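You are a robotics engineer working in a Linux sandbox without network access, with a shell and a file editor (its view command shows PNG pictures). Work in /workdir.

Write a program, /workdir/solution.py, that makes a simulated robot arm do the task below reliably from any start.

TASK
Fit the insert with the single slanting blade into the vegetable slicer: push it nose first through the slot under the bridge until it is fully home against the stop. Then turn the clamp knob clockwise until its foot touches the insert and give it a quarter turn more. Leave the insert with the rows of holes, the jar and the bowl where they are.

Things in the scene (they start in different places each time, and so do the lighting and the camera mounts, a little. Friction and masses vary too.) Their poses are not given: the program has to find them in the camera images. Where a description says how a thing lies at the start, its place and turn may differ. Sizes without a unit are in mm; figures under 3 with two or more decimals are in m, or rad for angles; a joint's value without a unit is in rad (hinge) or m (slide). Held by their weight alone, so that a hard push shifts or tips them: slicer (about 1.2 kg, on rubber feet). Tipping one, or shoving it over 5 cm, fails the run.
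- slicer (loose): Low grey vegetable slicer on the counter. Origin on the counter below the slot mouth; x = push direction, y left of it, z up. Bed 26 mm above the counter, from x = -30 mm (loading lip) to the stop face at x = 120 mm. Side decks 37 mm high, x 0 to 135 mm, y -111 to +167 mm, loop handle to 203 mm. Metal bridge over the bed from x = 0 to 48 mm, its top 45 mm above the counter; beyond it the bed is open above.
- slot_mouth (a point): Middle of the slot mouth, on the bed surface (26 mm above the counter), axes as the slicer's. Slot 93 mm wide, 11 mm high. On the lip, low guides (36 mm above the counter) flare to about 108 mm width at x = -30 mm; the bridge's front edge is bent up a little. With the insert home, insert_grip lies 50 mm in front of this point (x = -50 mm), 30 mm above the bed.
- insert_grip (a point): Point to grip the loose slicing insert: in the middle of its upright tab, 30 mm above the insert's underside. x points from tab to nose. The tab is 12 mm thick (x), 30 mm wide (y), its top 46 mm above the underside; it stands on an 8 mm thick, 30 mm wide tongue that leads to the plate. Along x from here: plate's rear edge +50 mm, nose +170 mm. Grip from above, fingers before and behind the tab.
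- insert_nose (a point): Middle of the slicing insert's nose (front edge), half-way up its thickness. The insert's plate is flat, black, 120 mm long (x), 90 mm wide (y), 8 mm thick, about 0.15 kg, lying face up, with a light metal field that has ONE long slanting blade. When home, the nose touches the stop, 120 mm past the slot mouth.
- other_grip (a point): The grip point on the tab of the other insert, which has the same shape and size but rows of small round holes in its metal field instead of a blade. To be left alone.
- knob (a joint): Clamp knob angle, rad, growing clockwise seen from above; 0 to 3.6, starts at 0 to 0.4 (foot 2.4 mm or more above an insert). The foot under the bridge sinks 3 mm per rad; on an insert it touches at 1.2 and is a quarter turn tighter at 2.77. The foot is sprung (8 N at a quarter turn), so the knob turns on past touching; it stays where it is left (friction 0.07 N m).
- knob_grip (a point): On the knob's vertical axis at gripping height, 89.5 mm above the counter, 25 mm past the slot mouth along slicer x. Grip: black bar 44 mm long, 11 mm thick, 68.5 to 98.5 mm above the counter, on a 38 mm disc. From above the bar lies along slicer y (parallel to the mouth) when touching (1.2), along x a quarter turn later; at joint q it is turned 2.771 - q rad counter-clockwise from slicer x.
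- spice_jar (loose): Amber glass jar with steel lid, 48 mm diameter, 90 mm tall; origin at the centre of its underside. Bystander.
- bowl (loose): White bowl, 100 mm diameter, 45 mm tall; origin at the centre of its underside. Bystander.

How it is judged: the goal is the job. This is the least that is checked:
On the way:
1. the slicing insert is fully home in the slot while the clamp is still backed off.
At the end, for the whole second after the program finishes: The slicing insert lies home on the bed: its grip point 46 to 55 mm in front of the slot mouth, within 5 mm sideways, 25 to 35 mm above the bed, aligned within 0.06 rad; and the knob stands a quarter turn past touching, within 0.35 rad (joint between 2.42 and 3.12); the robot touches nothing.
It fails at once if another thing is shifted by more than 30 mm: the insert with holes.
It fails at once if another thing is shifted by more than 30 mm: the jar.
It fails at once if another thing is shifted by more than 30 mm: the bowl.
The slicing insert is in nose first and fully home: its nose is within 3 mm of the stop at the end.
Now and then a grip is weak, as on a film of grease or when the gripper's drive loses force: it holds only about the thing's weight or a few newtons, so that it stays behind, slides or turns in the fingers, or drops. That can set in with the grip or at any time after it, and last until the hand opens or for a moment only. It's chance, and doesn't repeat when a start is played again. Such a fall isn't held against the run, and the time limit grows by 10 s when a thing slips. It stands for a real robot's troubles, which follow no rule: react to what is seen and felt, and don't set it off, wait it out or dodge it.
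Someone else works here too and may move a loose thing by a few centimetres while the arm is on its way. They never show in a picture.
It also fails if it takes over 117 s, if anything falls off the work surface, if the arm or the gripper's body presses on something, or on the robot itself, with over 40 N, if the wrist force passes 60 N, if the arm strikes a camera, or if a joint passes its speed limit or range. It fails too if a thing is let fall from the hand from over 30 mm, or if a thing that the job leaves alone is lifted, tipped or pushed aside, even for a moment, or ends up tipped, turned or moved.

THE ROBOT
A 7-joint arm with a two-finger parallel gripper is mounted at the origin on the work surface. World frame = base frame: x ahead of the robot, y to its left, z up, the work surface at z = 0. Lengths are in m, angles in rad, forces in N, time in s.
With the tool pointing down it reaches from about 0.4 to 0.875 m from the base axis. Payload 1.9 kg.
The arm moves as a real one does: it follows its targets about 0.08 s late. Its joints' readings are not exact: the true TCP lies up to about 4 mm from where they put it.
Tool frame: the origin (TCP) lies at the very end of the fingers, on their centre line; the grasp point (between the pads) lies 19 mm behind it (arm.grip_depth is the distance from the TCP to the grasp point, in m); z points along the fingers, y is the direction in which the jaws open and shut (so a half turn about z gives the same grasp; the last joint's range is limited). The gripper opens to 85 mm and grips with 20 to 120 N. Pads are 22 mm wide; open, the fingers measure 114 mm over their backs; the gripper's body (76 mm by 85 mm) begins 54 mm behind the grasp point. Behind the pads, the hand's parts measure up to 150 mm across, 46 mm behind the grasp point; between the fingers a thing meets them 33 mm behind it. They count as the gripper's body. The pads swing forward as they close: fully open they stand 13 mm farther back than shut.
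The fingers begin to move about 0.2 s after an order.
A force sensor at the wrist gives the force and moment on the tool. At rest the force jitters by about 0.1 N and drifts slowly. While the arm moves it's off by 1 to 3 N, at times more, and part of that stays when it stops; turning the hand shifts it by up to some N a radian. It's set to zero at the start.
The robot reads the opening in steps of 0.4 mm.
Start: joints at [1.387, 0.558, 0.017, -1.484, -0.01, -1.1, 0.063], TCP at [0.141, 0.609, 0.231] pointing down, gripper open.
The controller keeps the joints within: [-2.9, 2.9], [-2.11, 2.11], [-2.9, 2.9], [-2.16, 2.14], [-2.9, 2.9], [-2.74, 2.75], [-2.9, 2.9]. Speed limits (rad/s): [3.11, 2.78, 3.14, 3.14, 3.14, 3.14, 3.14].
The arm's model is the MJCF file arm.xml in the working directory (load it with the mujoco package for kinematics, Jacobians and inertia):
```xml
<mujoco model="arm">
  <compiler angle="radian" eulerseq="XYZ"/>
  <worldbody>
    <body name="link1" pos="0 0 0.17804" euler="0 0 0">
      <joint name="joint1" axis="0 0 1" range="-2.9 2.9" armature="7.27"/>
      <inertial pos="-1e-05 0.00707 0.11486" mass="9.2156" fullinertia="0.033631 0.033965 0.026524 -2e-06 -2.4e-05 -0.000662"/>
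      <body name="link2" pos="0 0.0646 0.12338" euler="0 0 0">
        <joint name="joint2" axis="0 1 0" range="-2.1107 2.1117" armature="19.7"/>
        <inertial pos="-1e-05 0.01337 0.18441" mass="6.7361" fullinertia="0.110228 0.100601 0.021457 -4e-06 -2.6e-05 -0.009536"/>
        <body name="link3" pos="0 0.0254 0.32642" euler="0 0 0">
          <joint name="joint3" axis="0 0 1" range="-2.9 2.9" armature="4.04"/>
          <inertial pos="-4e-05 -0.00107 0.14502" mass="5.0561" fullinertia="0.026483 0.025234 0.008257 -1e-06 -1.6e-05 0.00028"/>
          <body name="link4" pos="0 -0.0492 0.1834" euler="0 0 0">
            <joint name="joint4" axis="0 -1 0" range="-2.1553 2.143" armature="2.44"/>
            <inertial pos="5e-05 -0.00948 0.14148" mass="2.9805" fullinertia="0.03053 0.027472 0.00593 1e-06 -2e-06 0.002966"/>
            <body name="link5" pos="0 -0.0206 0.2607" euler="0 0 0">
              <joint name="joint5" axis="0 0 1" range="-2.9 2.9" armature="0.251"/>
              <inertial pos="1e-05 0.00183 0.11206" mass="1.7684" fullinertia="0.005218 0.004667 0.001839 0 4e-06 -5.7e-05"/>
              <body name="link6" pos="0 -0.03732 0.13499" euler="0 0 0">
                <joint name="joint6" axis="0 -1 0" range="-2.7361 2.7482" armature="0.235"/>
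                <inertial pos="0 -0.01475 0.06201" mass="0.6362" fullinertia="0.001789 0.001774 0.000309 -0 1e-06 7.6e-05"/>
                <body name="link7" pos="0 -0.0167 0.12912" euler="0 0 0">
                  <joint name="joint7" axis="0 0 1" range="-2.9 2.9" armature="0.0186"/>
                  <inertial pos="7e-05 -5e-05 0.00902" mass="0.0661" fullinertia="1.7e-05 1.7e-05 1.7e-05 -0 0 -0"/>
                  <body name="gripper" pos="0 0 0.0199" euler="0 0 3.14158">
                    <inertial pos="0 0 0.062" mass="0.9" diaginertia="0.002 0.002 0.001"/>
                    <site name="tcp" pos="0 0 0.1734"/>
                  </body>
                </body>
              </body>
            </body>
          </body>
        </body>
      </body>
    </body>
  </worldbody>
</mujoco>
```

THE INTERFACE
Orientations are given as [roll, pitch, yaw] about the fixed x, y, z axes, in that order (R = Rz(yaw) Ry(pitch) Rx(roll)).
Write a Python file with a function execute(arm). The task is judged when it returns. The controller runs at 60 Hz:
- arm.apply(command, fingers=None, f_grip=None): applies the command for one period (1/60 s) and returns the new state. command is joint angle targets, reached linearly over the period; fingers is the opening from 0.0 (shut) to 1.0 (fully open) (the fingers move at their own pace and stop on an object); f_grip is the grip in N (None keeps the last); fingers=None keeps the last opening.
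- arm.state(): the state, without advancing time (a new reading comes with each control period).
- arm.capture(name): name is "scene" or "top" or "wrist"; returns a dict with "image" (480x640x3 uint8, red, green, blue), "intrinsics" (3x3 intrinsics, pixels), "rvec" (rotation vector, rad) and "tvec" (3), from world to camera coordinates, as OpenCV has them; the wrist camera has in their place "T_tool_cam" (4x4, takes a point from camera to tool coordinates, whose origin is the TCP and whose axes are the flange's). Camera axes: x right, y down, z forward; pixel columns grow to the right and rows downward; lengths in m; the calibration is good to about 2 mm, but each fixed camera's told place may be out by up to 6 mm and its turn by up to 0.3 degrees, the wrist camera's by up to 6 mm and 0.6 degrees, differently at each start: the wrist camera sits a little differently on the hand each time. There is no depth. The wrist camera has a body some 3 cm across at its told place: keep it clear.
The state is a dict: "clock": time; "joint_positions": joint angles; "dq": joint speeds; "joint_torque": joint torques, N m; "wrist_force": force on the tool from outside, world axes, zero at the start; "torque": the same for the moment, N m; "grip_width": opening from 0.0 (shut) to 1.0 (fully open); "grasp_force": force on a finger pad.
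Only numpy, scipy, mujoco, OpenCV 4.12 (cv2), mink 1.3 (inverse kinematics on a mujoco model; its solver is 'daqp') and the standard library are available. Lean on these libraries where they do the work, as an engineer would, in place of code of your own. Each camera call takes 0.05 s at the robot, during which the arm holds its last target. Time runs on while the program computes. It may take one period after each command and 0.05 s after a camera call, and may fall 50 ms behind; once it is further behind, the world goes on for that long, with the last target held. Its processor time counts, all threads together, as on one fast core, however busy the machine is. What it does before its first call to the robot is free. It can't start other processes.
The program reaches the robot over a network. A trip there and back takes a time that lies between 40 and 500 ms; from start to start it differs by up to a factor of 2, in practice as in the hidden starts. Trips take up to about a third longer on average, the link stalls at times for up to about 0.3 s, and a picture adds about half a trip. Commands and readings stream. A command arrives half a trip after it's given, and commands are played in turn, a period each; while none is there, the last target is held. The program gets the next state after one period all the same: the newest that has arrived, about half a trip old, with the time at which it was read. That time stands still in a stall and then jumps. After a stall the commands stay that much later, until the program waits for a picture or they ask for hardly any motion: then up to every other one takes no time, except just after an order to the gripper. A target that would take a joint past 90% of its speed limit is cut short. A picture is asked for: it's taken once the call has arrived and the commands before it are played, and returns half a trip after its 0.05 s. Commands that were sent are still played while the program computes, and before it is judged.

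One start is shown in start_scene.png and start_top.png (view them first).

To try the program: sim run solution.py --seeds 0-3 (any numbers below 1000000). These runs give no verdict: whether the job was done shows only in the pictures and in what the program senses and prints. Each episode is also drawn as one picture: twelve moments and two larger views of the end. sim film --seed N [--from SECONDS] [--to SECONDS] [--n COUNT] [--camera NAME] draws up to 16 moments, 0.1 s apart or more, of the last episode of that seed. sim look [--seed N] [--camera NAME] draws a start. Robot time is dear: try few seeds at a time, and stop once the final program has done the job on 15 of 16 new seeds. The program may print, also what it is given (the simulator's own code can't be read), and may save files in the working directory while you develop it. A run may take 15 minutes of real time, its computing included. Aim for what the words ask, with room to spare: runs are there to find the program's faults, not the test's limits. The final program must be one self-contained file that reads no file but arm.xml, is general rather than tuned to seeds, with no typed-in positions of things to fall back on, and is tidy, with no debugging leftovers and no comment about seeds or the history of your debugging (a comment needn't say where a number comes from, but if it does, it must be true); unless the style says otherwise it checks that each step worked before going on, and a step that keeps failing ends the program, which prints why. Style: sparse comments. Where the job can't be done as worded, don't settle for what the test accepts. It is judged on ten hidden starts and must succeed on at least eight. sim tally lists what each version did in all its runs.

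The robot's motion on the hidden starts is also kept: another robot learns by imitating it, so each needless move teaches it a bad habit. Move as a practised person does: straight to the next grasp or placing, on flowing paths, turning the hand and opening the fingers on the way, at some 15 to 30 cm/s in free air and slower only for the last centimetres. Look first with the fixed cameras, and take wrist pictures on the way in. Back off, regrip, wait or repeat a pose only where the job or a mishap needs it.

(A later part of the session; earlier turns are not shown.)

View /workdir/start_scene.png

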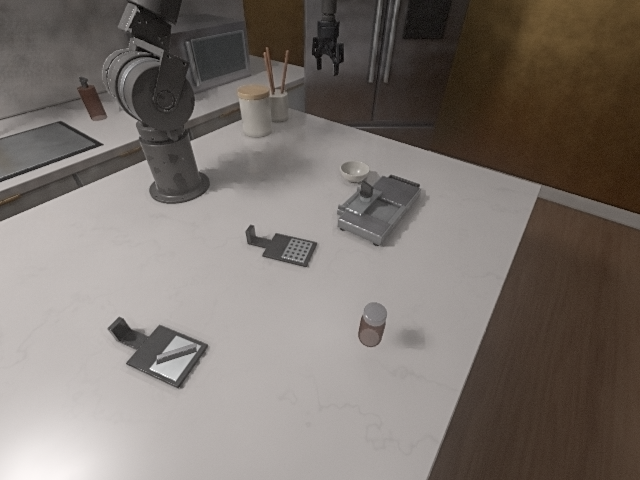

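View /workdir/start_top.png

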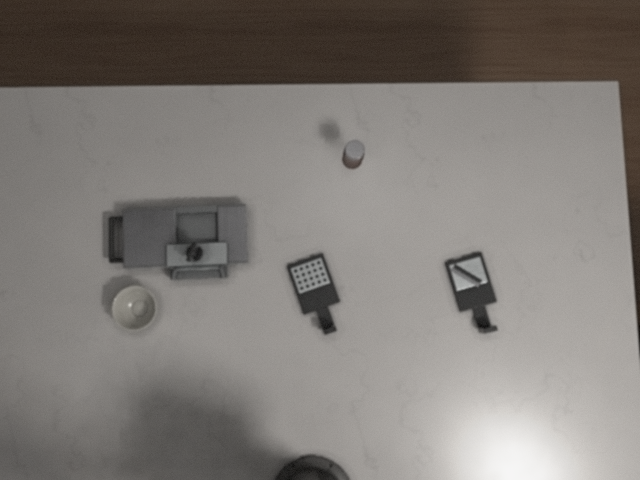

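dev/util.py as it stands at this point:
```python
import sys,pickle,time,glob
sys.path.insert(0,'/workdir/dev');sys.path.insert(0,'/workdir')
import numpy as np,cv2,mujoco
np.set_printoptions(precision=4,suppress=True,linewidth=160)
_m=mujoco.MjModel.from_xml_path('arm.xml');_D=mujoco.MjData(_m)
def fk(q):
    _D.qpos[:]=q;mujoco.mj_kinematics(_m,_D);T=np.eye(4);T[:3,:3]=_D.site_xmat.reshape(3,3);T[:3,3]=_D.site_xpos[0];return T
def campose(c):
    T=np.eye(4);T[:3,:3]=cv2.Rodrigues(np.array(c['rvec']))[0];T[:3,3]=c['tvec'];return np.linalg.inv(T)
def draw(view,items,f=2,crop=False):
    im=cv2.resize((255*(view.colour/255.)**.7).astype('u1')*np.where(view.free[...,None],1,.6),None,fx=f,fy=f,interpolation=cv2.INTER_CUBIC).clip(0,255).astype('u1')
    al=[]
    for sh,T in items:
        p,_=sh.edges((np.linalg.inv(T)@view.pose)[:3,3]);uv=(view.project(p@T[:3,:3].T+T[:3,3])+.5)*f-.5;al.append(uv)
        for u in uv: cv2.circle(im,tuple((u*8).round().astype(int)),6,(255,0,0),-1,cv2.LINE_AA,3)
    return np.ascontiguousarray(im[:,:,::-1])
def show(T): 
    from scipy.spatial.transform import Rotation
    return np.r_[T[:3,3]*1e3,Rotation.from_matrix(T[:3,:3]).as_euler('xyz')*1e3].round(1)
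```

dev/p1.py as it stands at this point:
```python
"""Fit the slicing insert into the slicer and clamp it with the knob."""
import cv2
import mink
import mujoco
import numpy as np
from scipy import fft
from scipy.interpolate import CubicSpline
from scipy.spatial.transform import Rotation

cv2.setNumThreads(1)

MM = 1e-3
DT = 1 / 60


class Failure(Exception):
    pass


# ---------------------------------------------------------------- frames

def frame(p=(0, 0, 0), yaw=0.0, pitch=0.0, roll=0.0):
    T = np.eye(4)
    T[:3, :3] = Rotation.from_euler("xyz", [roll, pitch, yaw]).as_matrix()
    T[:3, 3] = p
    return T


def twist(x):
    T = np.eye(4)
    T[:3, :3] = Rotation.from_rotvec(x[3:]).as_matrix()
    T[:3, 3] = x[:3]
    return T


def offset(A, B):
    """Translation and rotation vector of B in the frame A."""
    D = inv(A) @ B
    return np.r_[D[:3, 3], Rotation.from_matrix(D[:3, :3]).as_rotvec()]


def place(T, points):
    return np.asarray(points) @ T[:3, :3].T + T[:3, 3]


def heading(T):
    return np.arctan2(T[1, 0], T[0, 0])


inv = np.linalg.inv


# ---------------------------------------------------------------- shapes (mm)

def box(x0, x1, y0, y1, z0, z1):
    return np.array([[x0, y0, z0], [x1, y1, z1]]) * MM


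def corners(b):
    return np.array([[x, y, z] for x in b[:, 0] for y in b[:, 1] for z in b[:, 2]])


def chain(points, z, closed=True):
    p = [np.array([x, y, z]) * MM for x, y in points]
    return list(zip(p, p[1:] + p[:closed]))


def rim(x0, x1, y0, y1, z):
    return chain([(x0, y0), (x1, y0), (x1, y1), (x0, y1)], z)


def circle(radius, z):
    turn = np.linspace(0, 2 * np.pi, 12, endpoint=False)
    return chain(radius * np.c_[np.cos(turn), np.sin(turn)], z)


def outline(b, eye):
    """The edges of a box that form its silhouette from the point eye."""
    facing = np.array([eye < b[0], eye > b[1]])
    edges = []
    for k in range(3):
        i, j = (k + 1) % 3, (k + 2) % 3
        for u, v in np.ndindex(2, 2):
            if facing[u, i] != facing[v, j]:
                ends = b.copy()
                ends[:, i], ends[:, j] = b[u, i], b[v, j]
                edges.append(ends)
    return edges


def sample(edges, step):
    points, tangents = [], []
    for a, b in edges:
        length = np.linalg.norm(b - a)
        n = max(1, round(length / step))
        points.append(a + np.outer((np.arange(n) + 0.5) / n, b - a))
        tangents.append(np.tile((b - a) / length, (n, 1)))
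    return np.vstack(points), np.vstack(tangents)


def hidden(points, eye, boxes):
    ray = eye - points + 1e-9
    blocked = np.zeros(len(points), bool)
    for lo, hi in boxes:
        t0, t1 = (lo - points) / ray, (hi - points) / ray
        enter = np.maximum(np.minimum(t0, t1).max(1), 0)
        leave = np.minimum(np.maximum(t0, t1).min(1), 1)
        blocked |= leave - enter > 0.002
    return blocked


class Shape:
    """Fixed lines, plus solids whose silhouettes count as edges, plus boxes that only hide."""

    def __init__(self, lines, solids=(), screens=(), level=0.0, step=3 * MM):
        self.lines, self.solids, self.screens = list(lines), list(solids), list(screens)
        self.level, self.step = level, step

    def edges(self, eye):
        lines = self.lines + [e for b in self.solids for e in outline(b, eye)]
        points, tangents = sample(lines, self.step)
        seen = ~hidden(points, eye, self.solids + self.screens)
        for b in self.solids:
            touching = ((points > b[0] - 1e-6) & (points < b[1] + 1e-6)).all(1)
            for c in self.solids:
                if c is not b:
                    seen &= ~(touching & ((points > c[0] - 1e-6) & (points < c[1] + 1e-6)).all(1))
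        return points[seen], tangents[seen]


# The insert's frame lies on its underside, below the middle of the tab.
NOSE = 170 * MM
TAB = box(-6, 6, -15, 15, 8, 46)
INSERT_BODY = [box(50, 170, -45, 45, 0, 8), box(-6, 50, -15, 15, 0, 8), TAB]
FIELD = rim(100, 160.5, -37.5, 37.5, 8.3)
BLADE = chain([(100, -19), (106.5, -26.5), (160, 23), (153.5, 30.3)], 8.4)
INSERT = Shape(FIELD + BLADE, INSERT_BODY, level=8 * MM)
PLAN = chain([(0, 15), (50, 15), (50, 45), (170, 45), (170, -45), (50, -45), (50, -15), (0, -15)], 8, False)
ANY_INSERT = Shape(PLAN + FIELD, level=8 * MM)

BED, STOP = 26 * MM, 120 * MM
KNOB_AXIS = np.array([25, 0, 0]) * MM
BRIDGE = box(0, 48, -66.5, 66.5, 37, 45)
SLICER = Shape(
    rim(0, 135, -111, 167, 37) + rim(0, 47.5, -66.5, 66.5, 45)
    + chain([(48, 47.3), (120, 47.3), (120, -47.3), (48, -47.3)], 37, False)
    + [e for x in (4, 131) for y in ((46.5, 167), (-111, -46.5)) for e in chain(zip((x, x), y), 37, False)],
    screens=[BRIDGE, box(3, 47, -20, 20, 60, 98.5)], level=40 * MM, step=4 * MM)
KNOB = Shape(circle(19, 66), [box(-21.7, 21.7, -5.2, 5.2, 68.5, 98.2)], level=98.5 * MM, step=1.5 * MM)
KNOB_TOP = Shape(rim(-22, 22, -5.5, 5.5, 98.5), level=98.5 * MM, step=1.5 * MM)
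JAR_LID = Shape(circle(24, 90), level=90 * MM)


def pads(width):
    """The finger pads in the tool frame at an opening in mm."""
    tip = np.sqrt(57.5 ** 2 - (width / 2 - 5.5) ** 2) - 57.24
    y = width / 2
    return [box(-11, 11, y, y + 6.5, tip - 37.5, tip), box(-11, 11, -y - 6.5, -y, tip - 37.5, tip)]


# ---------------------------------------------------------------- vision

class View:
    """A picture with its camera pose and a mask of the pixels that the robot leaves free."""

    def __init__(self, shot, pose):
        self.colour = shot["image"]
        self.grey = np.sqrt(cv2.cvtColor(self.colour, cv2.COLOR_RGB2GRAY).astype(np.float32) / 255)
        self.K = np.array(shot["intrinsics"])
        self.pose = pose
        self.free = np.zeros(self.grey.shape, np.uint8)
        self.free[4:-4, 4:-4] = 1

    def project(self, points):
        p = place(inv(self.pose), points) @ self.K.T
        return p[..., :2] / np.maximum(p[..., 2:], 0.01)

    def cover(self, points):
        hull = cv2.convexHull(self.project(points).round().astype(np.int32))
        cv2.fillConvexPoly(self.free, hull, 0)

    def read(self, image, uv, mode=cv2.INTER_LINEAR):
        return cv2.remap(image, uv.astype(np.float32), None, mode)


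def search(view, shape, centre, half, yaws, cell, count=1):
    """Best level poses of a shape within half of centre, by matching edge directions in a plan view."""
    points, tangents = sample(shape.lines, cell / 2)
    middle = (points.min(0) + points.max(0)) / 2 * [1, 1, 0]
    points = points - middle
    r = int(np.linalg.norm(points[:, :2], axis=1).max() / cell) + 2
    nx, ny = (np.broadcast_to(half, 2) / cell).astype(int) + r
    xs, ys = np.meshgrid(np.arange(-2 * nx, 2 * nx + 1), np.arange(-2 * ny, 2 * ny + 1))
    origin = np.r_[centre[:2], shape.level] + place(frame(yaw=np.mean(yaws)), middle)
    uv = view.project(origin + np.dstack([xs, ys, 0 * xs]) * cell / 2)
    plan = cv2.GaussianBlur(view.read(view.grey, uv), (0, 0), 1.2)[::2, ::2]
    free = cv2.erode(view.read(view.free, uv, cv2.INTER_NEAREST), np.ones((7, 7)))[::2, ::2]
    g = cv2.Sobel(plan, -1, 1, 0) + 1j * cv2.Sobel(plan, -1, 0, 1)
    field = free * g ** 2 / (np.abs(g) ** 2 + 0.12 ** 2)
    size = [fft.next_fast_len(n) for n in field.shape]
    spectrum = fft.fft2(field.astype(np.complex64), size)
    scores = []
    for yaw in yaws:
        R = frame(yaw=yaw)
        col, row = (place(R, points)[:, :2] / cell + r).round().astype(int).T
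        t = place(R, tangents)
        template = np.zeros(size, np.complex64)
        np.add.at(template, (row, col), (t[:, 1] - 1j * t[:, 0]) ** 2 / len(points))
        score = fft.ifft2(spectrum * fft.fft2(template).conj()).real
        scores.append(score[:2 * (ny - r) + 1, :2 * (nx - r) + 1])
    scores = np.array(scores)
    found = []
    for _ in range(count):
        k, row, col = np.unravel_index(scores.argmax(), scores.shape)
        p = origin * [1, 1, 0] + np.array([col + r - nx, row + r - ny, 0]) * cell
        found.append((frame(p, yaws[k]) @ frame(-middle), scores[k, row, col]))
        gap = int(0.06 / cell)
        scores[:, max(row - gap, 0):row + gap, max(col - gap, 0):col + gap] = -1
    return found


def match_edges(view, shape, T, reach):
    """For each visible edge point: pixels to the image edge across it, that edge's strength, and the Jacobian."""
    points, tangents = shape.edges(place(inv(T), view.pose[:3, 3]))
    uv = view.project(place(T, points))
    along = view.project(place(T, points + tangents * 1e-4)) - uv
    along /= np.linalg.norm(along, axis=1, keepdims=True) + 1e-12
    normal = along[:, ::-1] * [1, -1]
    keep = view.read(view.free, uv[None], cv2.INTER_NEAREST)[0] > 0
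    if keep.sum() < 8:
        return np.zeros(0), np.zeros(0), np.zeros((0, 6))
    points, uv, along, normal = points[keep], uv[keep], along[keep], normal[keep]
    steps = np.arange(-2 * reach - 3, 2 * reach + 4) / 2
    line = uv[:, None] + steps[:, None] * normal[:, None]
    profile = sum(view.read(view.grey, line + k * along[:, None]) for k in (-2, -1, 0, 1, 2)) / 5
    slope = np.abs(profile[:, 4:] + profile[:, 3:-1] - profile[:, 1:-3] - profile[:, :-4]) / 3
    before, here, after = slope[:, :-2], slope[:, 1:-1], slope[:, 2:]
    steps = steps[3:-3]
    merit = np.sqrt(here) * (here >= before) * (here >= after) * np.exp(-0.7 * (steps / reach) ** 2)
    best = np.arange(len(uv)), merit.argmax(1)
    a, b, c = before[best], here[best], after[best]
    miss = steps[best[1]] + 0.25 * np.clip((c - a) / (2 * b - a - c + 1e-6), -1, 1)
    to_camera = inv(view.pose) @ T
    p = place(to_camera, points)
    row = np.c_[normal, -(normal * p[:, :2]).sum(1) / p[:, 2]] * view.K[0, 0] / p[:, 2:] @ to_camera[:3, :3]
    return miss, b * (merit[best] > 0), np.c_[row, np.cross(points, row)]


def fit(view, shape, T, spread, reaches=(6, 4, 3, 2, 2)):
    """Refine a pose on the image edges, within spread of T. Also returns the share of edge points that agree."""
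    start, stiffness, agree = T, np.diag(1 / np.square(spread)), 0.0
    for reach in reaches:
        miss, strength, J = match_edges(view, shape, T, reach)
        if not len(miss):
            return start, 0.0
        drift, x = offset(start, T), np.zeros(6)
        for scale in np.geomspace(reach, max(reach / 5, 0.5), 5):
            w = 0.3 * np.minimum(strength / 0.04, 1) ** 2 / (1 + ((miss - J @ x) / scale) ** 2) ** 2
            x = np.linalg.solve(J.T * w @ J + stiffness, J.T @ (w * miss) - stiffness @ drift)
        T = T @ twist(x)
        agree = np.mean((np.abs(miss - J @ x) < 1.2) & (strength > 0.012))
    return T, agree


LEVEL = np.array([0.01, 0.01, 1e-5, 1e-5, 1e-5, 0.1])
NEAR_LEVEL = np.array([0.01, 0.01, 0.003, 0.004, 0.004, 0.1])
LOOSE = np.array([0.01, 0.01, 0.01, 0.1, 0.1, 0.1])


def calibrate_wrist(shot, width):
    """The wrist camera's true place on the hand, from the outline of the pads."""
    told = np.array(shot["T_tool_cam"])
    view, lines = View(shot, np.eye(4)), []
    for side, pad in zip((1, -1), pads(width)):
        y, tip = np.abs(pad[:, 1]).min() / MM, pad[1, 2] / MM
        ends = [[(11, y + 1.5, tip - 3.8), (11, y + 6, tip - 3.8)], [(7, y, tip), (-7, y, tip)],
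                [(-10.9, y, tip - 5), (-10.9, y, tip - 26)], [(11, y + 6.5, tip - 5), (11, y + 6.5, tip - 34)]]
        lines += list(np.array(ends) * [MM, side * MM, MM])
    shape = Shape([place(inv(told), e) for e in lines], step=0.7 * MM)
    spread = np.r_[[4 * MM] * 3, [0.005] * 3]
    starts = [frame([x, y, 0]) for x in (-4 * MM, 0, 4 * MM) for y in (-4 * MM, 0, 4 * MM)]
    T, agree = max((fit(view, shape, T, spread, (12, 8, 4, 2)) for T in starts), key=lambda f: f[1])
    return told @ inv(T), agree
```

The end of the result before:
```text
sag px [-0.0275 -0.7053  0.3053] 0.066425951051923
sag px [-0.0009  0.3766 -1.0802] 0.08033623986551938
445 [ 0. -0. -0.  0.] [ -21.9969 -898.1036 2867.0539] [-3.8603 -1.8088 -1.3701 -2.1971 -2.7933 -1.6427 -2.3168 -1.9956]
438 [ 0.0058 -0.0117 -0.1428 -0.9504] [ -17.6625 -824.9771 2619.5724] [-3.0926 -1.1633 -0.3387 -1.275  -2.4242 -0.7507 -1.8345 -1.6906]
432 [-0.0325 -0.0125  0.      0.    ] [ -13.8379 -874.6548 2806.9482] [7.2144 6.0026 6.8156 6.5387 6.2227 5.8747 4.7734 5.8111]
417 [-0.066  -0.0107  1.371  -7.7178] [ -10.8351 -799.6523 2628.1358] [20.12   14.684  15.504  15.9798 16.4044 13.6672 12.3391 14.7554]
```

```bash
cd /workdir; for s in $(seq 16 47); do sim look --seed $s --camera top; done | tail -1; cat > dev/t.py <<'E'
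from util import *
from p1 import *
cfg=mink.Configuration(_m:=mujoco.MjModel.from_xml_path('arm.xml'));ft=mink.FrameTask('tcp','site',1.,.3);pt=mink.PostureTask(_m,[0,0,.05,0,0,0,0])
def ik(T,q3):
    q=np.array([.3,.6,q3,-1.7,0,-.8,-1.3]);cfg.update(q);ft.set_target(mink.SE3.from_matrix(T));pt.set_target(q)
    for i in range(30): cfg.integrate_inplace(mink.solve_ik(cfg,[ft,pt],1,'daqp',1e-5,limits=[]),1)
    return cfg.q
for r in (.36,.38,.40,.42,.44,.6):
  for q3 in (-.6,-.3,0,.3,.6,.9): print(r,q3,ik(frame([r,0,.03],1.57,0,np.pi),q3).round(2))
o=pickle.load(open('data/survey0.pkl','rb'))
for i in list(range(6,22))+list(range(33,65)):
    v=View(dict(o[0]['top'],image=cv2.imread(f'pics/look_{i}.png')[:,:,::-1].copy()),campose(o[0]['top']))
    S,s=search(v,SLICER,[.6,0],[.25,.5],np.arange(-1.5,1.55,.06),.005)[0];S,a=fit(v,SLICER,S,LEVEL,(3,2,2))
    f=search(v,ANY_INSERT,[.5,0],[.25,.5],np.arange(-1.6,1.6,.1),.005,3)
    r=[]
    for T,sc in f[:2]:
        T,b=fit(v,INSERT,T,LEVEL,(3,2,2));m,st,_=match_edges(v,Shape(BLADE[1::2]),T,2);r.append((np.median(st),np.mean(st>.05),T,sc))
    r.sort(key=lambda x:-x[0]);J=search(v,JAR_LID,[.6,0],[.25,.5],[0],.003,2)
    print(i,show(S)[[0,1,5]],'%.2f %.2f hover r %.3f'%(s,a,np.hypot(*place(S,[-.21,0,0])[:2])),'|',show(r[0][2])[[0,1,5]],'r %.3f'%np.hypot(*r[0][2][:2,3]),'sc %.2f %.2f %.2f'%tuple(x[1] for x in f),'blade %.3f %.3f'%(r[0][0],r[1][0]),'jar',J[0][0][:2,3].round(2),'%.2f %.2f'%(J[0][1],J[1][1]))
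E
python dev/t.py
```

```text
picture: /workdir/pics/look_64.png
0.36 -0.6 [ 0.48  0.76 -0.6  -2.15  0.93 -0.51 -2.4 ]
0.36 -0.3 [ 0.3   0.63 -0.3  -2.23  0.54 -0.34 -2.03]
0.36 0 [ 0.09  0.55  0.   -2.36  0.   -0.24 -1.48]
0.36 0.3 [-0.18  0.5   0.3  -2.5  -0.73 -0.22 -0.77]
0.36 0.6 [-0.45  0.5   0.6  -2.58 -1.12 -0.31 -0.37]
0.36 0.9 [-0.66  0.54  0.9  -2.63 -1.24 -0.44 -0.21]
0.38 -0.6 [ 0.48  0.78 -0.6  -2.11  0.89 -0.53 -2.36]
0.38 -0.3 [ 0.3   0.65 -0.3  -2.19  0.51 -0.37 -1.99]
0.38 0 [ 0.09  0.56 -0.   -2.31  0.   -0.28 -1.48]
0.38 0.3 [-0.17  0.51  0.3  -2.44 -0.61 -0.26 -0.88]
0.38 0.6 [-0.43  0.51  0.6  -2.52 -1.01 -0.33 -0.48]
0.38 0.9 [-0.66  0.55  0.9  -2.58 -1.16 -0.47 -0.28]
0.4 -0.6 [ 0.48  0.79 -0.6  -2.06  0.86 -0.56 -2.32]
0.4 -0.3 [ 0.3   0.66 -0.3  -2.14  0.48 -0.4  -1.96]
0.4 0 [ 0.08  0.58  0.   -2.26  0.   -0.31 -1.49]
0.4 0.3 [-0.17  0.53  0.3  -2.38 -0.54 -0.29 -0.95]
0.4 0.6 [-0.42  0.53  0.6  -2.47 -0.92 -0.36 -0.57]
0.4 0.9 [-0.65  0.57  0.9  -2.52 -1.1  -0.49 -0.35]
0.42 -0.6 [ 0.47  0.81 -0.6  -2.01  0.83 -0.59 -2.28]
0.42 -0.3 [ 0.29  0.68 -0.3  -2.09  0.46 -0.43 -1.93]
0.42 0 [ 0.08  0.59 -0.   -2.2   0.   -0.35 -1.49]
0.42 0.3 [-0.16  0.55  0.3  -2.32 -0.49 -0.33 -1.01]
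0.42 0.6 [-0.42  0.54  0.6  -2.41 -0.86 -0.4  -0.64]
0.42 0.9 [-0.64  0.59  0.9  -2.47 -1.05 -0.52 -0.41]
0.44 -0.6 [ 0.46  0.83 -0.6  -1.96  0.81 -0.61 -2.25]
0.44 -0.3 [ 0.29  0.69 -0.3  -2.04  0.44 -0.46 -1.91]
0.44 0 [ 0.08  0.61  0.   -2.15  0.   -0.38 -1.49]
0.44 0.3 [-0.16  0.56  0.3  -2.26 -0.45 -0.37 -1.05]
0.44 0.6 [-0.41  0.56  0.6  -2.35 -0.8  -0.43 -0.7 ]
0.44 0.9 [-0.64  0.61  0.9  -2.42 -1.01 -0.56 -0.47]
0.6 -0.6 [ 0.39  0.99 -0.6  -1.53  0.68 -0.84 -2.04]
0.6 -0.3 [ 0.24  0.86 -0.3  -1.61  0.35 -0.72 -1.79]
0.6 0 [ 0.06  0.78  0.   -1.71 -0.   -0.66 -1.51]
0.6 0.3 [-0.15  0.73  0.3  -1.81 -0.33 -0.65 -1.23]
0.6 0.6 [-0.36  0.73  0.6  -1.9  -0.62 -0.71 -0.96]
0.6 0.9 [-0.57  0.79  0.9  -1.97 -0.86 -0.83 -0.75]
6 [595.5 158.  -44.9] 0.70 0.89 hover r 0.420 | [ 391.9 -268.5  146.6] r 0.475 sc 0.78 0.75 0.41 blade 0.110 0.042 jar [ 0.75 -0.08] 0.61 0.50
7 [616.6 103.9 436.2] 0.52 0.68 hover r 0.427 | [ 505.8 -295.5  128.2] r 0.586 sc 0.79 0.79 0.34 blade 0.080 0.041 jar [ 0.79 -0.09] 0.65 0.45
8 [606.5 163.4 -40.4] 0.62 0.66 hover r 0.432 | [ 463.4 -218.  -492. ] r 0.512 sc 0.78 0.75 0.37 blade 0.089 0.029 jar [ 0.77 -0.1 ] 0.67 0.44
9 [687.1  95.5 198.1] 0.59 0.63 hover r 0.484 | [ 503.4 -265.3 -460.4] r 0.569 sc 0.73 0.72 0.36 blade 0.096 0.034 jar [ 0.77 -0.12] 0.63 0.49
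10 [580.  158.4 -24.6] 0.60 0.55 hover r 0.405 | [ 483.9 -210.1 -188.4] r 0.528 sc 0.76 0.71 0.37 blade 0.083 0.035 jar [ 0.77 -0.08] 0.58 0.57
11 [610.  272.7  96.8] 0.41 0.74 hover r 0.474 | [ 472.6 -102.1 -497. ] r 0.484 sc 0.75 0.72 0.33 blade 0.065 0.032 jar [ 0.74 -0.04] 0.50 0.49
12 [612.2 256.9 111.4] 0.67 0.85 hover r 0.466 | [ 482.1  -80.4 -208.5] r 0.489 sc 0.81 0.72 0.34 blade 0.085 0.036 jar [ 0.78 -0.08] 0.54 0.44
13 [647.9 179.6  23.6] 0.64 0.69 hover r 0.471 | [ 482.4 -291.1  365.1] r 0.563 sc 0.74 0.72 0.37 blade 0.090 0.036 jar [ 0.72 -0.08] 0.63 0.43
14 [625.8 247.4 304.6] 0.63 0.81 hover r 0.464 | [ 467.8 -137.5 -129.4] r 0.488 sc 0.75 0.72 0.36 blade 0.098 0.043 jar [ 0.75 -0.1 ] 0.63 0.51
15 [668.9 159.3 348.6] 0.52 0.68 hover r 0.480 | [ 547.9 -149.5  549.6] r 0.568 sc 0.75 0.74 0.38 blade 0.081 0.033 jar [ 0.77 -0.07] 0.64 0.51
16 [717.2  72.1 -27.8] 0.65 0.73 hover r 0.513 | [ 432.8 -274.5   31.8] r 0.513 sc 0.73 0.71 0.36 blade 0.077 0.029 jar [ 0.76 -0.09] 0.64 0.46
17 [667.7  47.8 -63.7] 0.60 0.65 hover r 0.462 | [ 451.7  -42.2 -423.2] r 0.454 sc 0.77 0.74 0.39 blade 0.094 0.037 jar [ 0.74 -0.15] 0.65 0.44
18 [514.5 320.3  26.2] 0.56 0.83 hover r 0.438 | [ 424.8 -362.2 -267.9] r 0.558 sc 0.80 0.73 0.35 blade 0.083 0.037 jar [ 0.72 -0.05] 0.57 0.46
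19 [587.2 203.5 109.6] 0.54 0.70 hover r 0.419 | [ 536.5 -162.1 -366.7] r 0.561 sc 0.79 0.73 0.35 blade 0.070 0.029 jar [ 0.74 -0.07] 0.53 0.44
20 [708.8 111.9 356.1] 0.42 0.72 hover r 0.513 | [464.4 -65.7  -8.3] r 0.469 sc 0.80 0.71 0.31 blade 0.079 0.033 jar [ 0.79 -0.09] 0.55 0.48
21 [683.  169.4 -47. ] 0.54 0.78 hover r 0.506 | [ 505.2 -222.3  -31.8] r 0.552 sc 0.76 0.73 0.36 blade 0.081 0.032 jar [ 0.76 -0.11] 0.54 0.45
33 [656.6  31.4 144.5] 0.44 0.70 hover r 0.449 | [ 483.4 -279.2  140.9] r 0.558 sc 0.75 0.74 0.35 blade 0.088 0.032 jar [ 0.78 -0.12] 0.51 0.46
34 [672.6  61.4 107.9] 0.66 0.84 hover r 0.465 | [ 440.4 -212.8 -197.3] r 0.489 sc 0.80 0.76 0.36 blade 0.101 0.043 jar [ 0.78 -0.09] 0.63 0.46
35 [666.3 144.3 -43.3] 0.53 0.75 hover r 0.482 | [ 490.1 -140.2   78.4] r 0.510 sc 0.78 0.74 0.34 blade 0.077 0.026 jar [ 0.78 -0.06] 0.58 0.49
36 [623.9 216.6 -45. ] 0.56 0.70 hover r 0.472 | [449.5 -16.3 128.7] r 0.450 sc 0.79 0.77 0.38 blade 0.062 0.044 jar [ 0.78 -0.07] 0.59 0.45
37 [552.9 151.4 198.7] 0.60 0.76 hover r 0.364 | [436.4 -65.7 192.6] r 0.441 sc 0.81 0.70 0.39 blade 0.085 0.033 jar [ 0.75 -0.12] 0.62 0.42
38 [665.4  82.2   2.6] 0.65 0.78 hover r 0.463 | [ 508.9  -67.4 -445.6] r 0.513 sc 0.76 0.73 0.37 blade 0.081 0.042 jar [ 0.72 -0.08] 0.63 0.47
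39 [536.  181.3 275.8] 0.66 0.85 hover r 0.356 | [ 492.6 -126.7  182.7] r 0.509 sc 0.76 0.75 0.41 blade 0.115 0.039 jar [ 0.7  -0.08] 0.52 0.46
40 [659.9 113.9 -36.5] 0.60 0.72 hover r 0.466 | [ 525.  -274.3   92.9] r 0.592 sc 0.79 0.78 0.39 blade 0.115 0.038 jar [ 0.75 -0.08] 0.64 0.48
41 [585.2 231.9 182.7] 0.61 0.71 hover r 0.425 | [ 468.5 -221.1 -105.8] r 0.518 sc 0.75 0.74 0.36 blade 0.110 0.031 jar [ 0.7  -0.11] 0.62 0.46
42 [533.6 229.3 153.3] 0.44 0.58 hover r 0.381 | [ 388.2 -411.2   40.1] r 0.565 sc 0.75 0.74 0.35 blade 0.062 0.030 jar [ 0.74 -0.06] 0.54 0.46
43 [542.1 168.6 282.9] 0.45 0.54 hover r 0.358 | [ 445.2 -110.9 -354.7] r 0.459 sc 0.75 0.74 0.34 blade 0.075 0.037 jar [ 0.77 -0.1 ] 0.60 0.45
44 [550.1 124.4  76.1] 0.58 0.72 hover r 0.358 | [ 386.5 -232.9  119.8] r 0.451 sc 0.79 0.72 0.38 blade 0.096 0.028 jar [ 0.8  -0.15] 0.58 0.45
45 [595.9 100.9 -56.4] 0.60 0.66 hover r 0.402 | [ 433.6 -280.6  673.4] r 0.516 sc 0.77 0.73 0.38 blade 0.098 0.035 jar [ 0.74 -0.08] 0.58 0.43
46 [669.7  45.1  95.6] 0.65 0.80 hover r 0.461 | [ 400.4 -389.8 -118.8] r 0.559 sc 0.77 0.76 0.37 blade 0.130 0.036 jar [ 0.77 -0.12] 0.60 0.44
47 [603.1 118.9 272. ] 0.52 0.66 hover r 0.406 | [ 450.5 -151.  -438.2] r 0.475 sc 0.75 0.73 0.31 blade 0.088 0.033 jar [ 0.78 -0.11] 0.55 0.52
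48 [664.3 170.2 171.3] 0.64 0.62 hover r 0.477 | [ 509.7 -260.2  -26.1] r 0.572 sc 0.76 0.73 0.35 blade 0.093 0.033 jar [ 0.72 -0.08] 0.64 0.44
49 [595.9 148.7 130.7] 0.64 0.72 hover r 0.406 | [ 432.6 -189.2 -329.7] r 0.472 sc 0.75 0.74 0.39 blade 0.125 0.043 jar [ 0.76 -0.03] 0.62 0.58
50 [609.2 174.1  47.8] 0.65 0.79 hover r 0.432 | [ 408.6 -412.    27.5] r 0.580 sc 0.79 0.75 0.37 blade 0.114 0.036 jar [ 0.78 -0.1 ] 0.60 0.51
51 [592.9 203.6 241. ] 0.65 0.64 hover r 0.418 | [ 492.7 -138.5   71.3] r 0.512 sc 0.75 0.73 0.36 blade 0.062 0.039 jar [ 0.7  -0.07] 0.65 0.44
52 [678.5  51.5 428.4] 0.48 0.69 hover r 0.489 | [ 511.2 -209.9  -16.4] r 0.553 sc 0.75 0.71 0.35 blade 0.061 0.033 jar [ 0.71 -0.12] 0.62 0.50
53 [531.4 177.1 133.4] 0.53 0.79 hover r 0.356 | [ 435.5 -346.2  -54.4] r 0.556 sc 0.73 0.73 0.36 blade 0.083 0.030 jar [ 0.79 -0.06] 0.53 0.44
54 [604.1  51.2 304.2] 0.67 0.79 hover r 0.404 | [ 362.8 -385.5 -206. ] r 0.529 sc 0.79 0.76 0.37 blade 0.086 0.034 jar [ 0.69 -0.11] 0.70 0.46
55 [607.4 198.6 247.3] 0.49 0.82 hover r 0.430 | [ 526.4 -125.4  -50.9] r 0.541 sc 0.75 0.70 0.34 blade 0.066 0.029 jar [ 0.76 -0.15] 0.64 0.44
56 [573.  249.1 121.7] 0.59 0.62 hover r 0.428 | [ 456.7  -63.5 -221.8] r 0.461 sc 0.81 0.76 0.37 blade 0.103 0.046 jar [ 0.74 -0.11] 0.52 0.44
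57 [611.7 168.7 -18.2] 0.59 0.62 hover r 0.437 | [ 425.   -83.3 -204.1] r 0.433 sc 0.76 0.74 0.36 blade 0.094 0.040 jar [ 0.68 -0.11] 0.59 0.47
58 [609.7 280.3 355.4] 0.64 0.79 hover r 0.462 | [ 526.  -189.6  118.9] r 0.559 sc 0.80 0.74 0.37 blade 0.071 0.039 jar [ 0.72 -0.07] 0.60 0.51
59 [680.9 193.5 260.4] 0.45 0.83 hover r 0.498 | [ 517.6 -308.5  521. ] r 0.603 sc 0.77 0.75 0.37 blade 0.043 0.029 jar [ 0.73 -0.1 ] 0.55 0.47
60 [610.3  87.7 353.1] 0.51 0.75 hover r 0.414 | [ 388.5 -240.  -386. ] r 0.457 sc 0.78 0.76 0.33 blade 0.088 0.035 jar [ 0.72 -0.09] 0.70 0.52
61 [617.1  57.2 477. ] 0.56 0.54 hover r 0.432 | [ 416.5 -222.6  124. ] r 0.472 sc 0.76 0.75 0.36 blade 0.102 0.031 jar [ 0.74 -0.05] 0.52 0.48
62 [554.3 225.7 339.2] 0.66 0.78 hover r 0.389 | [ 453.7 -192.3 -351.6] r 0.493 sc 0.79 0.76 0.39 blade 0.109 0.042 jar [ 0.76 -0.04] 0.65 0.47
63 [683.  121.4 282.9] 0.55 0.65 hover r 0.485 | [ 545.4 -263.7  390.3] r 0.606 sc 0.77 0.74 0.36 blade 0.056 0.028 jar [ 0.77 -0.08] 0.59 0.49
64 [669.3 197.4  24.9] 0.68 0.89 hover r 0.498 | [ 498.7 -319.6  640.2] r 0.592 sc 0.80 0.72 0.38 blade 0.106 0.032 jar [ 0.75 -0.1 ] 0.56 0.53
```

```bash
cd /workdir; python - <<'E'
s=open('dev/p1.py').read()
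s=s.replace("from scipy.interpolate import CubicSpline\n","")
s=s.replace("KNOB_TOP = Shape(rim(-22, 22, -5.5, 5.5, 98.5), level=98.5 * MM, step=1.5 * MM)\n","")
s=s.replace('''JAR_LID =''','''HOME = frame([STOP - NOSE, 0, BED])
SEATED_INSERT = Shape(FIELD + BLADE, INSERT_BODY, [b - HOME[:3, 3] for b in SLICER.screens + DECKS], level=8 * MM)
JAR_LID =''').replace("SLICER = Shape(","DECKS = [box(-30, 135, 46.5, 167, 20, 37), box(-30, 135, -111, -46.5, 20, 37), box(120, 135, -47, 47, 20, 37),\n         box(-11, 0, -47, 47, 37, 43)]\nSLICER = Shape(")
s=s.replace("        self.colour = shot[\"image\"]\n","").replace("cvtColor(self.colour","cvtColor(shot[\"image\"]")
s=s.replace("for x in (-4 * MM, 0, 4 * MM) for y in (-4 * MM, 0, 4 * MM)]","for x in (-3 * MM, 3 * MM) for y in (-3 * MM, 3 * MM)]")
s+='''

def locate(view, shape, guess, spread, half=0.06, turn=0.4):
    """Find a thing that may have been moved a little from guess."""
    yaws = heading(guess) + np.arange(-turn, turn + 0.01, 0.04)
    T, _ = search(view, shape, guess[:3, 3], half, yaws, 2.5 * MM)[0]
    pixel = np.linalg.norm(view.pose[:3, 3] - T[:3, 3]) / view.K[0, 0]
    return fit(view, shape, T, spread, (round(2 + 3 * MM / pixel), round(2 + MM / pixel), 3, 2, 2))


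def blade_score(view, T):
    """How much of the contrast inside the metal field runs along the blade: near 1 for it, near 0 for holes."""
    xs, ys = np.meshgrid(np.arange(106, 155), np.arange(-31, 32))
    uv = view.project(place(T, np.dstack([xs, ys, 0 * xs + 8]) * MM))
    patch = cv2.GaussianBlur(view.read(view.grey, uv), (0, 0), 1.5)
    free = cv2.erode(view.read(view.free, uv, cv2.INTER_NEAREST), np.ones((9, 9)))
    g = free * (cv2.Sobel(patch, -1, 1, 0) + 1j * cv2.Sobel(patch, -1, 0, 1)) ** 2
    dx, dy, _ = BLADE[1][1] - BLADE[1][0]
    return -(g.sum() * np.exp(-2j * np.arctan2(dy, dx))).real / (np.abs(g).sum() + 1e-9)


# ---------------------------------------------------------------- motion

FAST, NEAR, TURN_RATE = 0.28, 0.08, 1.5
STROKE = 85 * MM
HAND_DOWN = frame(roll=np.pi)


class Robot:
    def __init__(self, arm):
        model = mujoco.MjModel.from_xml_path("arm.xml")
        self.data = mujoco.MjData(model)
        self.model, self.config = model, mink.Configuration(model)
        self.reach = mink.FrameTask("tcp", "site", 1.0, 0.3)
        self.posture = mink.PostureTask(model, [0, 0, 1e-3, 0, 0, 0, 0])
        self.roomy = mink.ConfigurationLimit(model, 1.0, 0.06)
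        self.tight = mink.ConfigurationLimit(model, 1.0, 0.02)
        self.arm, self.state = arm, arm.state()
        self.q = np.array(self.state["joint_positions"])
        self.opening, self.grip = STROKE, 60
        self.mount, self.lag = None, 0.3

    @property
    def width(self):
        return self.state["grip_width"] * STROKE

    @property
    def target(self):
        return self.tool(self.q)

    @property
    def pose(self):
        return self.tool(self.state["joint_positions"])

    def tool(self, q):
        self.data.qpos[:] = q
        mujoco.mj_kinematics(self.model, self.data)
        T = np.eye(4)
        T[:3, :3], T[:3, 3] = self.data.site("tcp").xmat.reshape(3, 3), self.data.site("tcp").xpos
        return T

    def solve(self, T, q, swivel, limit, rounds):
        self.config.update(q)
        self.reach.set_target(mink.SE3.from_matrix(T))
        self.posture.set_target(np.full(7, swivel))
        for _ in range(rounds):
            dq = mink.solve_ik(self.config, [self.reach, self.posture], 1.0, "daqp", 1e-8, limits=[limit])
            self.config.integrate_inplace(dq * min(1, 0.3 / (np.abs(dq).max() + 1e-9)), 1.0)
            if np.abs(dq).max() < 2e-3:
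                break
        return self.config.q.copy()

    def plan(self, path):
        """Time a path of (pose, speed) pairs and round its corners. Rows: x, y, z, roll, pitch, yaw, elbow swivel."""
        q, rows, times = self.q, [], [0.0]
        for T, speed in [(self.target, None)] + path:
            if rows:
                q = self.solve(T, q, 0.0, self.roomy, 15)
                if np.abs(offset(T, self.tool(q))).max() > 2 * MM:
                    raise Failure(f"the hand cannot reach {T[:3, 3].round(3)} at the turn it needs")
            angles = Rotation.from_matrix((T @ HAND_DOWN)[:3, :3]).as_euler("xyz")
            row = np.r_[T[:3, 3], angles, q[2]]
            if rows:
                row[3:6] = np.unwrap([rows[-1][3:6], angles], axis=0)[1]
                change = row - rows[-1]
                times.append(times[-1] + max(np.linalg.norm(change[:3]) / speed, np.abs(change[3:6]).max() / TURN_RATE,
                                             np.abs(q - before).max() / 2.0, 1e-3))
            rows.append(row)
            before = q
        return np.array(times), np.array(rows)

    def move(self, path, blend=0.4, alarm=None, each=None):
        """Follow a path; brake and return False if alarm() goes off. each(seconds left) runs every period."""
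        times, rows = self.plan(path)
        window = np.hanning(int(blend / DT) + 2)
        clock = np.arange(-len(window), times[-1] / DT + len(window)) * DT
        track = np.array([np.convolve(np.interp(clock, times, c), window / window.sum(), "valid") for c in rows.T]).T
        at, rate, alarmed = 1.0, 1.0, False
        while at < len(track) - 1 and rate > 0:
            at = min(at + rate, len(track) - 1)
            i = min(int(at), len(track) - 2)
            row = track[i] + (at - i) * (track[i + 1] - track[i])
            if each:
                each((len(track) - at) * DT)
            self.step(frame(row[:3], *row[5:2:-1]) @ HAND_DOWN, row[6])
            alarmed = alarmed or bool(alarm and alarm())
            rate -= alarmed * DT / 0.15
        return not alarmed

    def step(self, T=None, swivel=None):
        if T is not None:
            self.q = self.solve(T, self.q, self.q[2] if swivel is None else swivel, self.tight, 2)
        self.state = self.arm.apply(self.q, fingers=self.opening / STROKE, f_grip=self.grip)

    def wait(self, done, patience):
        for _ in range(round(patience / DT)):
            if done():
                return True
            self.step()
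        return False

    def capture(self, name):
        before = self.arm.state()["clock"]
        shot = self.arm.capture(name)
        self.state = self.arm.state()
        self.lag = 0.5 * self.lag + 0.5 * (self.state["clock"] - before)
        return shot

    def look(self, name):
        if name == "wrist":
            self.wait(lambda: False, 0.08)
        shot = self.capture(name)
        pose, y = self.pose, self.width / MM / 2
        if name == "wrist":
            view = View(shot, pose @ self.mount)
            tip = pads(2 * y)[0][1, 2] / MM
            for part in (box(-12, 12, y - 1, y + 13, tip - 40, tip + 1), box(-18, 18, y - 3, y + 16, -70, tip - 33),
                         box(-8, 8, y, y + 32, -70, tip - 40), box(-18, 18, 0, 70, -90, -66)):
                for side in (1, -1):
                    view.cover(place(pose, corners(part) * [1, side, 1]))
            return view
        view = View(shot, inv(twist(np.r_[np.ravel(shot["tvec"]), np.ravel(shot["rvec"])])))
        joints, disc = self.data.xpos[1:].copy(), np.array([a for a, _ in circle(65, 0)])
        for a, b in zip(joints, joints[1:]):
            view.cover(np.r_[a + disc, b + disc])
        view.cover(place(pose, np.r_[corners(box(-40, 40, -68, 68, -170, -70)), corners(box(-14, 14, -y - 15, y + 15, -70, 0))]))
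        return view

    def close(self, thickness):
        """Shut the fingers and tell whether they hold something of that thickness."""
        self.opening = 0.0
        widths = []

        def stopped():
            widths.append((self.state["clock"], self.width))
            earlier = [w for t, w in widths if t < self.state["clock"] - 0.08]
            pressing = self.state["grasp_force"] > 2 or self.width < thickness + 2 * MM
            return pressing and earlier and abs(earlier[-1] - self.width) < 0.3 * MM

        self.wait(stopped, 3.0)
        return abs(self.width - thickness) < 2.5 * MM

    def release(self, opening):
        self.opening = opening
        if not self.wait(lambda: self.width > min(opening - 2 * MM, 17 * MM) and self.state["grasp_force"] < 1, 3.0):
            raise Failure("the fingers do not open")


def raised(T, height):
    T = T.copy()
    T[2, 3] = max(T[2, 3], height)
    return T


def between(A, B, count):
    x = offset(A, B)
    return [A @ twist(x * u) for u in np.arange(1, count + 1) / count]


def sweep(A, B, early=1.0, count=8):
    """Poses on an arc about the base from A to B; early > 1 changes the radius sooner."""
    (ra, rb), (fa, fb) = np.hypot([A[0, 3], B[0, 3]], [A[1, 3], B[1, 3]]), np.arctan2([A[1, 3], B[1, 3]], [A[0, 3], B[0, 3]])
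    poses = between(A, B, count)
    for T, u in zip(poses, np.arange(1, count + 1) / count):
        r, f = rb + (ra - rb) * (1 - u) ** early, fa + (fb - fa) * u
        T[:2, 3] = r * np.cos(f), r * np.sin(f)
    return poses


def at_speed(poses, speed):
    return [(T, speed) for T in poses]


# ---------------------------------------------------------------- the job

GRIP = frame([0, 0, 18 * MM], np.pi / 2) @ HAND_DOWN
TAB_THICKNESS, BAR_THICKNESS = 12 * MM, 11 * MM
APPROACH_OPENING = 42 * MM
TIGHT = 2.771


def by_nose(x, z, pitch=0.0, y=0.0):
    """The insert's pose in the slicer's frame with the lower edge of its nose at x, y, z."""
    return frame([x, y, z], pitch=pitch) @ frame([-NOSE, 0, 0])


class Job:
    def __init__(self, arm):
        self.robot = Robot(arm)

    def survey(self):
        robot = self.robot
        top = robot.look("top")
        robot.mount, agree = calibrate_wrist(robot.capture("wrist"), STROKE / MM)
        print('calib', agree, robot.lag)
        centre, half = np.array([0.55, 0, 0]), (0.3, 0.55)
        S, _ = search(top, SLICER, centre, half, np.arange(-1.5, 1.55, 0.06), 5 * MM)[0]
        self.slicer, agree = fit(top, SLICER, S, LEVEL, (3, 2, 2))
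        found = [fit(top, INSERT, T, LEVEL, (3, 2, 2))[0]
                 for T, _ in search(top, ANY_INSERT, centre, half, np.arange(-1.6, 1.65, 0.1), 5 * MM, 2)]
        self.other, self.insert = sorted(found, key=lambda T: blade_score(top, T))
        self.jar = search(top, JAR_LID, centre, half, [0], 3 * MM)[0][0]
        print('survey', show(self.slicer), agree, show(self.insert), [blade_score(top, T) for T in found], show(self.jar))

    def pick(self):
        robot = self.robot
        robot.opening = APPROACH_OPENING
        view_pose = raised(self.insert @ frame([0.015, 0, 0]) @ GRIP, 0.115)
        robot.move(at_speed(sweep(robot.target, view_pose), FAST), 0.6)
        view = robot.look("wrist")
        T, agree = locate(view, INSERT, self.insert, NEAR_LEVEL)
        print('insert', show(T), agree, blade_score(view, T))
        self.insert = T
        grasp = T @ GRIP

        def shut_early(left):
            if left < 0.2:
                robot.opening = 0.0

        robot.move([(grasp @ frame([0, 0, -0.045]), 0.2), (grasp @ frame([0, 0, -0.015]), 0.15), (grasp, NEAR)], 0.3, each=shut_early)
        ok = robot.close(TAB_THICKNESS)
        self.held = inv(robot.pose) @ T
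        print('closed', ok, robot.width, robot.state['clock'], show(inv(self.held)))
        self.held[:3, :3] = inv(GRIP)[:3, :3]
        self.held[1, 3] = 0

    def hand_for(self, insert):
        return insert @ inv(self.held)

    def carry(self):
        robot = self.robot
        lean = np.clip((0.41 - np.hypot(*(self.slicer @ by_nose(-0.04, 0))[:2, 3])) / 0.4, 0, 0.12)
        hover = self.slicer @ by_nose(-0.04, 0.052, lean)
        start = robot.target @ self.held
        route = sweep(start, hover, 2.5)
        height = 0.08
        route = [raised(start, 0.045)] + [raised(T, height) for T in route[:-1]] + [hover]
        return robot.move([(self.hand_for(T), FAST) for T in route], 0.5)

    def aim(self):
        robot = self.robot
        wrist, top = robot.look("wrist"), robot.look("top")
        expected = robot.pose @ self.held
        T, agree = fit(wrist, INSERT, expected, np.array([0.001, 0.003, 0.003, 0.02, 0.02, 0.005]), (8, 5, 3, 2, 2))
        print('in hand', offset(expected, T) * 1e3, agree, 'nose', place(inv(expected) @ T, [NOSE, 0, 0]) * 1e3)
        seen, a = fit(top, INSERT, expected, LEVEL * [1, 1, 1, 1, 1, 0.1], (6, 4, 3, 2, 2))
        S, b = locate(top, SLICER, self.slicer, LEVEL)
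        shift = place(expected, [0.13, 0, 0]) - place(seen, [0.13, 0, 0])
        print('top', offset(expected, seen) * 1e3, a, show(S), b, shift * 1e3)
        S[:2, 3] += shift[:2]
        S[2, 3] = self.insert[2, 3]
        self.slicer = S
        print('slicer', show(S), robot.state['clock'])

    def push(self):
        robot, S = self.robot, self.slicer
        z = BED + 1 * MM
        path = [(by_nose(-0.024, z + 0.008, 0.02), 0.1), (by_nose(-0.016, z), 0.05), (by_nose(0.008, z), 0.04)]
        path += [(by_nose(x, z), NEAR) for x in np.linspace(0.02, STOP - 0.008, 5)] + [(by_nose(STOP - 0.003, z), 0.03), (by_nose(STOP + 0.003, z), 0.005)]
        robot.move([(self.hand_for(S @ T), v) for T, v in path], 0.25)
        robot.wait(lambda: False, 0.6)
        robot.release(24 * MM)

    def on_knob(self, q, height):
        return self.slicer @ frame(KNOB_AXIS + [0, 0, height], TIGHT - q) @ HAND_DOWN

    def inspect(self, expected):
        view = self.robot.look("wrist")
        S, agree = locate(view, SLICER, self.slicer, NEAR_LEVEL)
        I, a = fit(view, SEATED_INSERT, S @ HOME, LEVEL, (10, 6, 3, 2, 2))

        def merit(q):
            miss, strength, _ = match_edges(view, KNOB, S @ frame(KNOB_AXIS, TIGHT - q), 4)
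            return np.mean(np.minimum(strength / 0.06, 1) * np.exp(-miss ** 2 / 12))

        q = max(expected + np.arange(-1.5, 1.55, 0.1), key=merit)
        K0 = S @ frame(KNOB_AXIS, TIGHT - q)
        K, b = fit(view, KNOB, K0, LEVEL * [0.1, 0.1, 1, 1, 1, 1], (6, 4, 3, 2))
        print('inspect', show(S), agree, 'insert', offset(S @ HOME, I) * 1e3, a, 'knob', q, offset(K0, K) * 1e3, b)
        self.slicer = S
        return q - offset(K0, K)[5]

    def clamp(self):
        robot = self.robot
        up = raised(robot.target, 0.115)
        over = self.on_knob(0.2, 0.14)

        def open_late(left):
            if robot.target[2, 3] > 0.085:
                robot.opening = APPROACH_OPENING

        robot.move([(up, 0.2), (over, FAST)], 0.4, each=open_late)
        q = self.inspect(0.2)
        robot.move([(self.on_knob(q, 0.105), 0.15), (self.on_knob(q, 0.077), NEAR)], 0.3)
        print('knob', q, robot.close(BAR_THICKNESS), robot.width, robot.state['clock'])
        robot.move([(self.on_knob(a, 0.077), FAST) for a in np.linspace(q, TIGHT, 7)[1:]], 0.4)
        robot.release(APPROACH_OPENING)
        robot.move([(self.on_knob(TIGHT, 0.14), 0.2)], 0.3)
        print('final', self.inspect(TIGHT))


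def show(T):
    return np.r_[T[:3, 3] * 1e3, Rotation.from_matrix(T[:3, :3]).as_euler('xyz') * 1e3].round(1)


def execute(arm):
    np.set_printoptions(precision=2, suppress=True, linewidth=160)
    job = Job(arm)
    job.survey()
    job.pick()
    job.carry()
    job.aim()
    job.push()
    job.clamp()
'''
open('dev/v1.py','w').write(s)
E
cat > dev/tail.py <<'E'


_execute = execute
class _Rec:
    def __init__(s, arm): s.arm=arm; s.log=[]; s.shots=[]
    def state(s): return s.arm.state()
    def apply(s, q, fingers=None, f_grip=None):
        r=s.arm.apply(q, fingers=fingers, f_grip=f_grip); s.log.append((np.array(q), fingers, r)); return r
    def capture(s, n):
        r=s.arm.capture(n); s.shots.append((n, r, s.arm.state(), len(s.log))); return r
def execute(arm):
    import pickle, hashlib
    r=_Rec(arm)
    try: _execute(r)
    finally:
        h=hashlib.md5(np.array(r.shots[0][1]['tvec']).tobytes()).hexdigest()[:6]
        pickle.dump((r.log, r.shots), open(f'/workdir/data/r_{h}.pkl','wb')); print('log', h)
E
cat dev/v1.py dev/tail.py > dev/run.py; sim run dev/run.py --seeds 0
```

```text
seed 0: ran (23.98 s, 0.44 s of it while the program computed)
  peaks (forces smoothed over 0.04 s; joint_speed as a share of its limit): {'wrist_N': 16.62, 'joint_speed': 0.48}
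  printed:
    calib 0.9896907216494846 0.279175
    survey [595.5 158.1  -0.   -0.    0.  -45.5] 0.8878504672897196 [ 392.  -268.5   -0.     0.     0.   146.8] [np.float64(0.009772654408149777), np.float64(0.9379353003443688)] [751. -78.   0.   0.   0.   0.]
    insert [ 392.4 -271.6   -4.8   -0.1    0.8  168.9] 0.9020172910662824 0.9433005850947419
    closed True 0.011112704918032786 7.0667 [   -0.      0.3    17.6 -3141.6    -0.8  1569.7]
    in hand [ 0.48 -3.86 -2.02  7.61 34.95  0.86] 0.391304347826087 nose [170.37  -3.69  -7.96]
    top [ 5.3  -1.24 -0.    0.    0.   -1.17] 0.92578125 [595.5 158.   -0.   -0.    0.  -44.5] 0.8878504672897196 [-5.23  1.63  0.01]
    slicer [590.3 159.6  -4.8  -0.    0.  -44.5] 10.125
    inspect [593.8 160.5  -3.   -0.2   2.3 -33.6] 0.8626198083067093 insert [ -1.35   0.43   0.    -0.    -0.   -13.62] 0.6844919786096256 knob 0.10000000000000125 [ 0.34 -0.59 -0.    0.    0.   25.08] 0.8659217877094972
    knob 0.07491763843713595 True 0.00996311475409836 18.8
    inspect [596.2 161.6  -1.2   1.8   0.5 -35.3] 0.7723785166240409 insert [-0.63 -0.43 -0.    0.    0.   -4.02] 0.8540145985401459 knob 2.7710000000000012 [ -1.19  -0.03   0.     0.    -0.   -12.01] 0.9152542372881356
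    final 2.783013455563226
    log c18e4a
seed 0 drawn, picture: /workdir/pics/film_4_0.png
1 run
```

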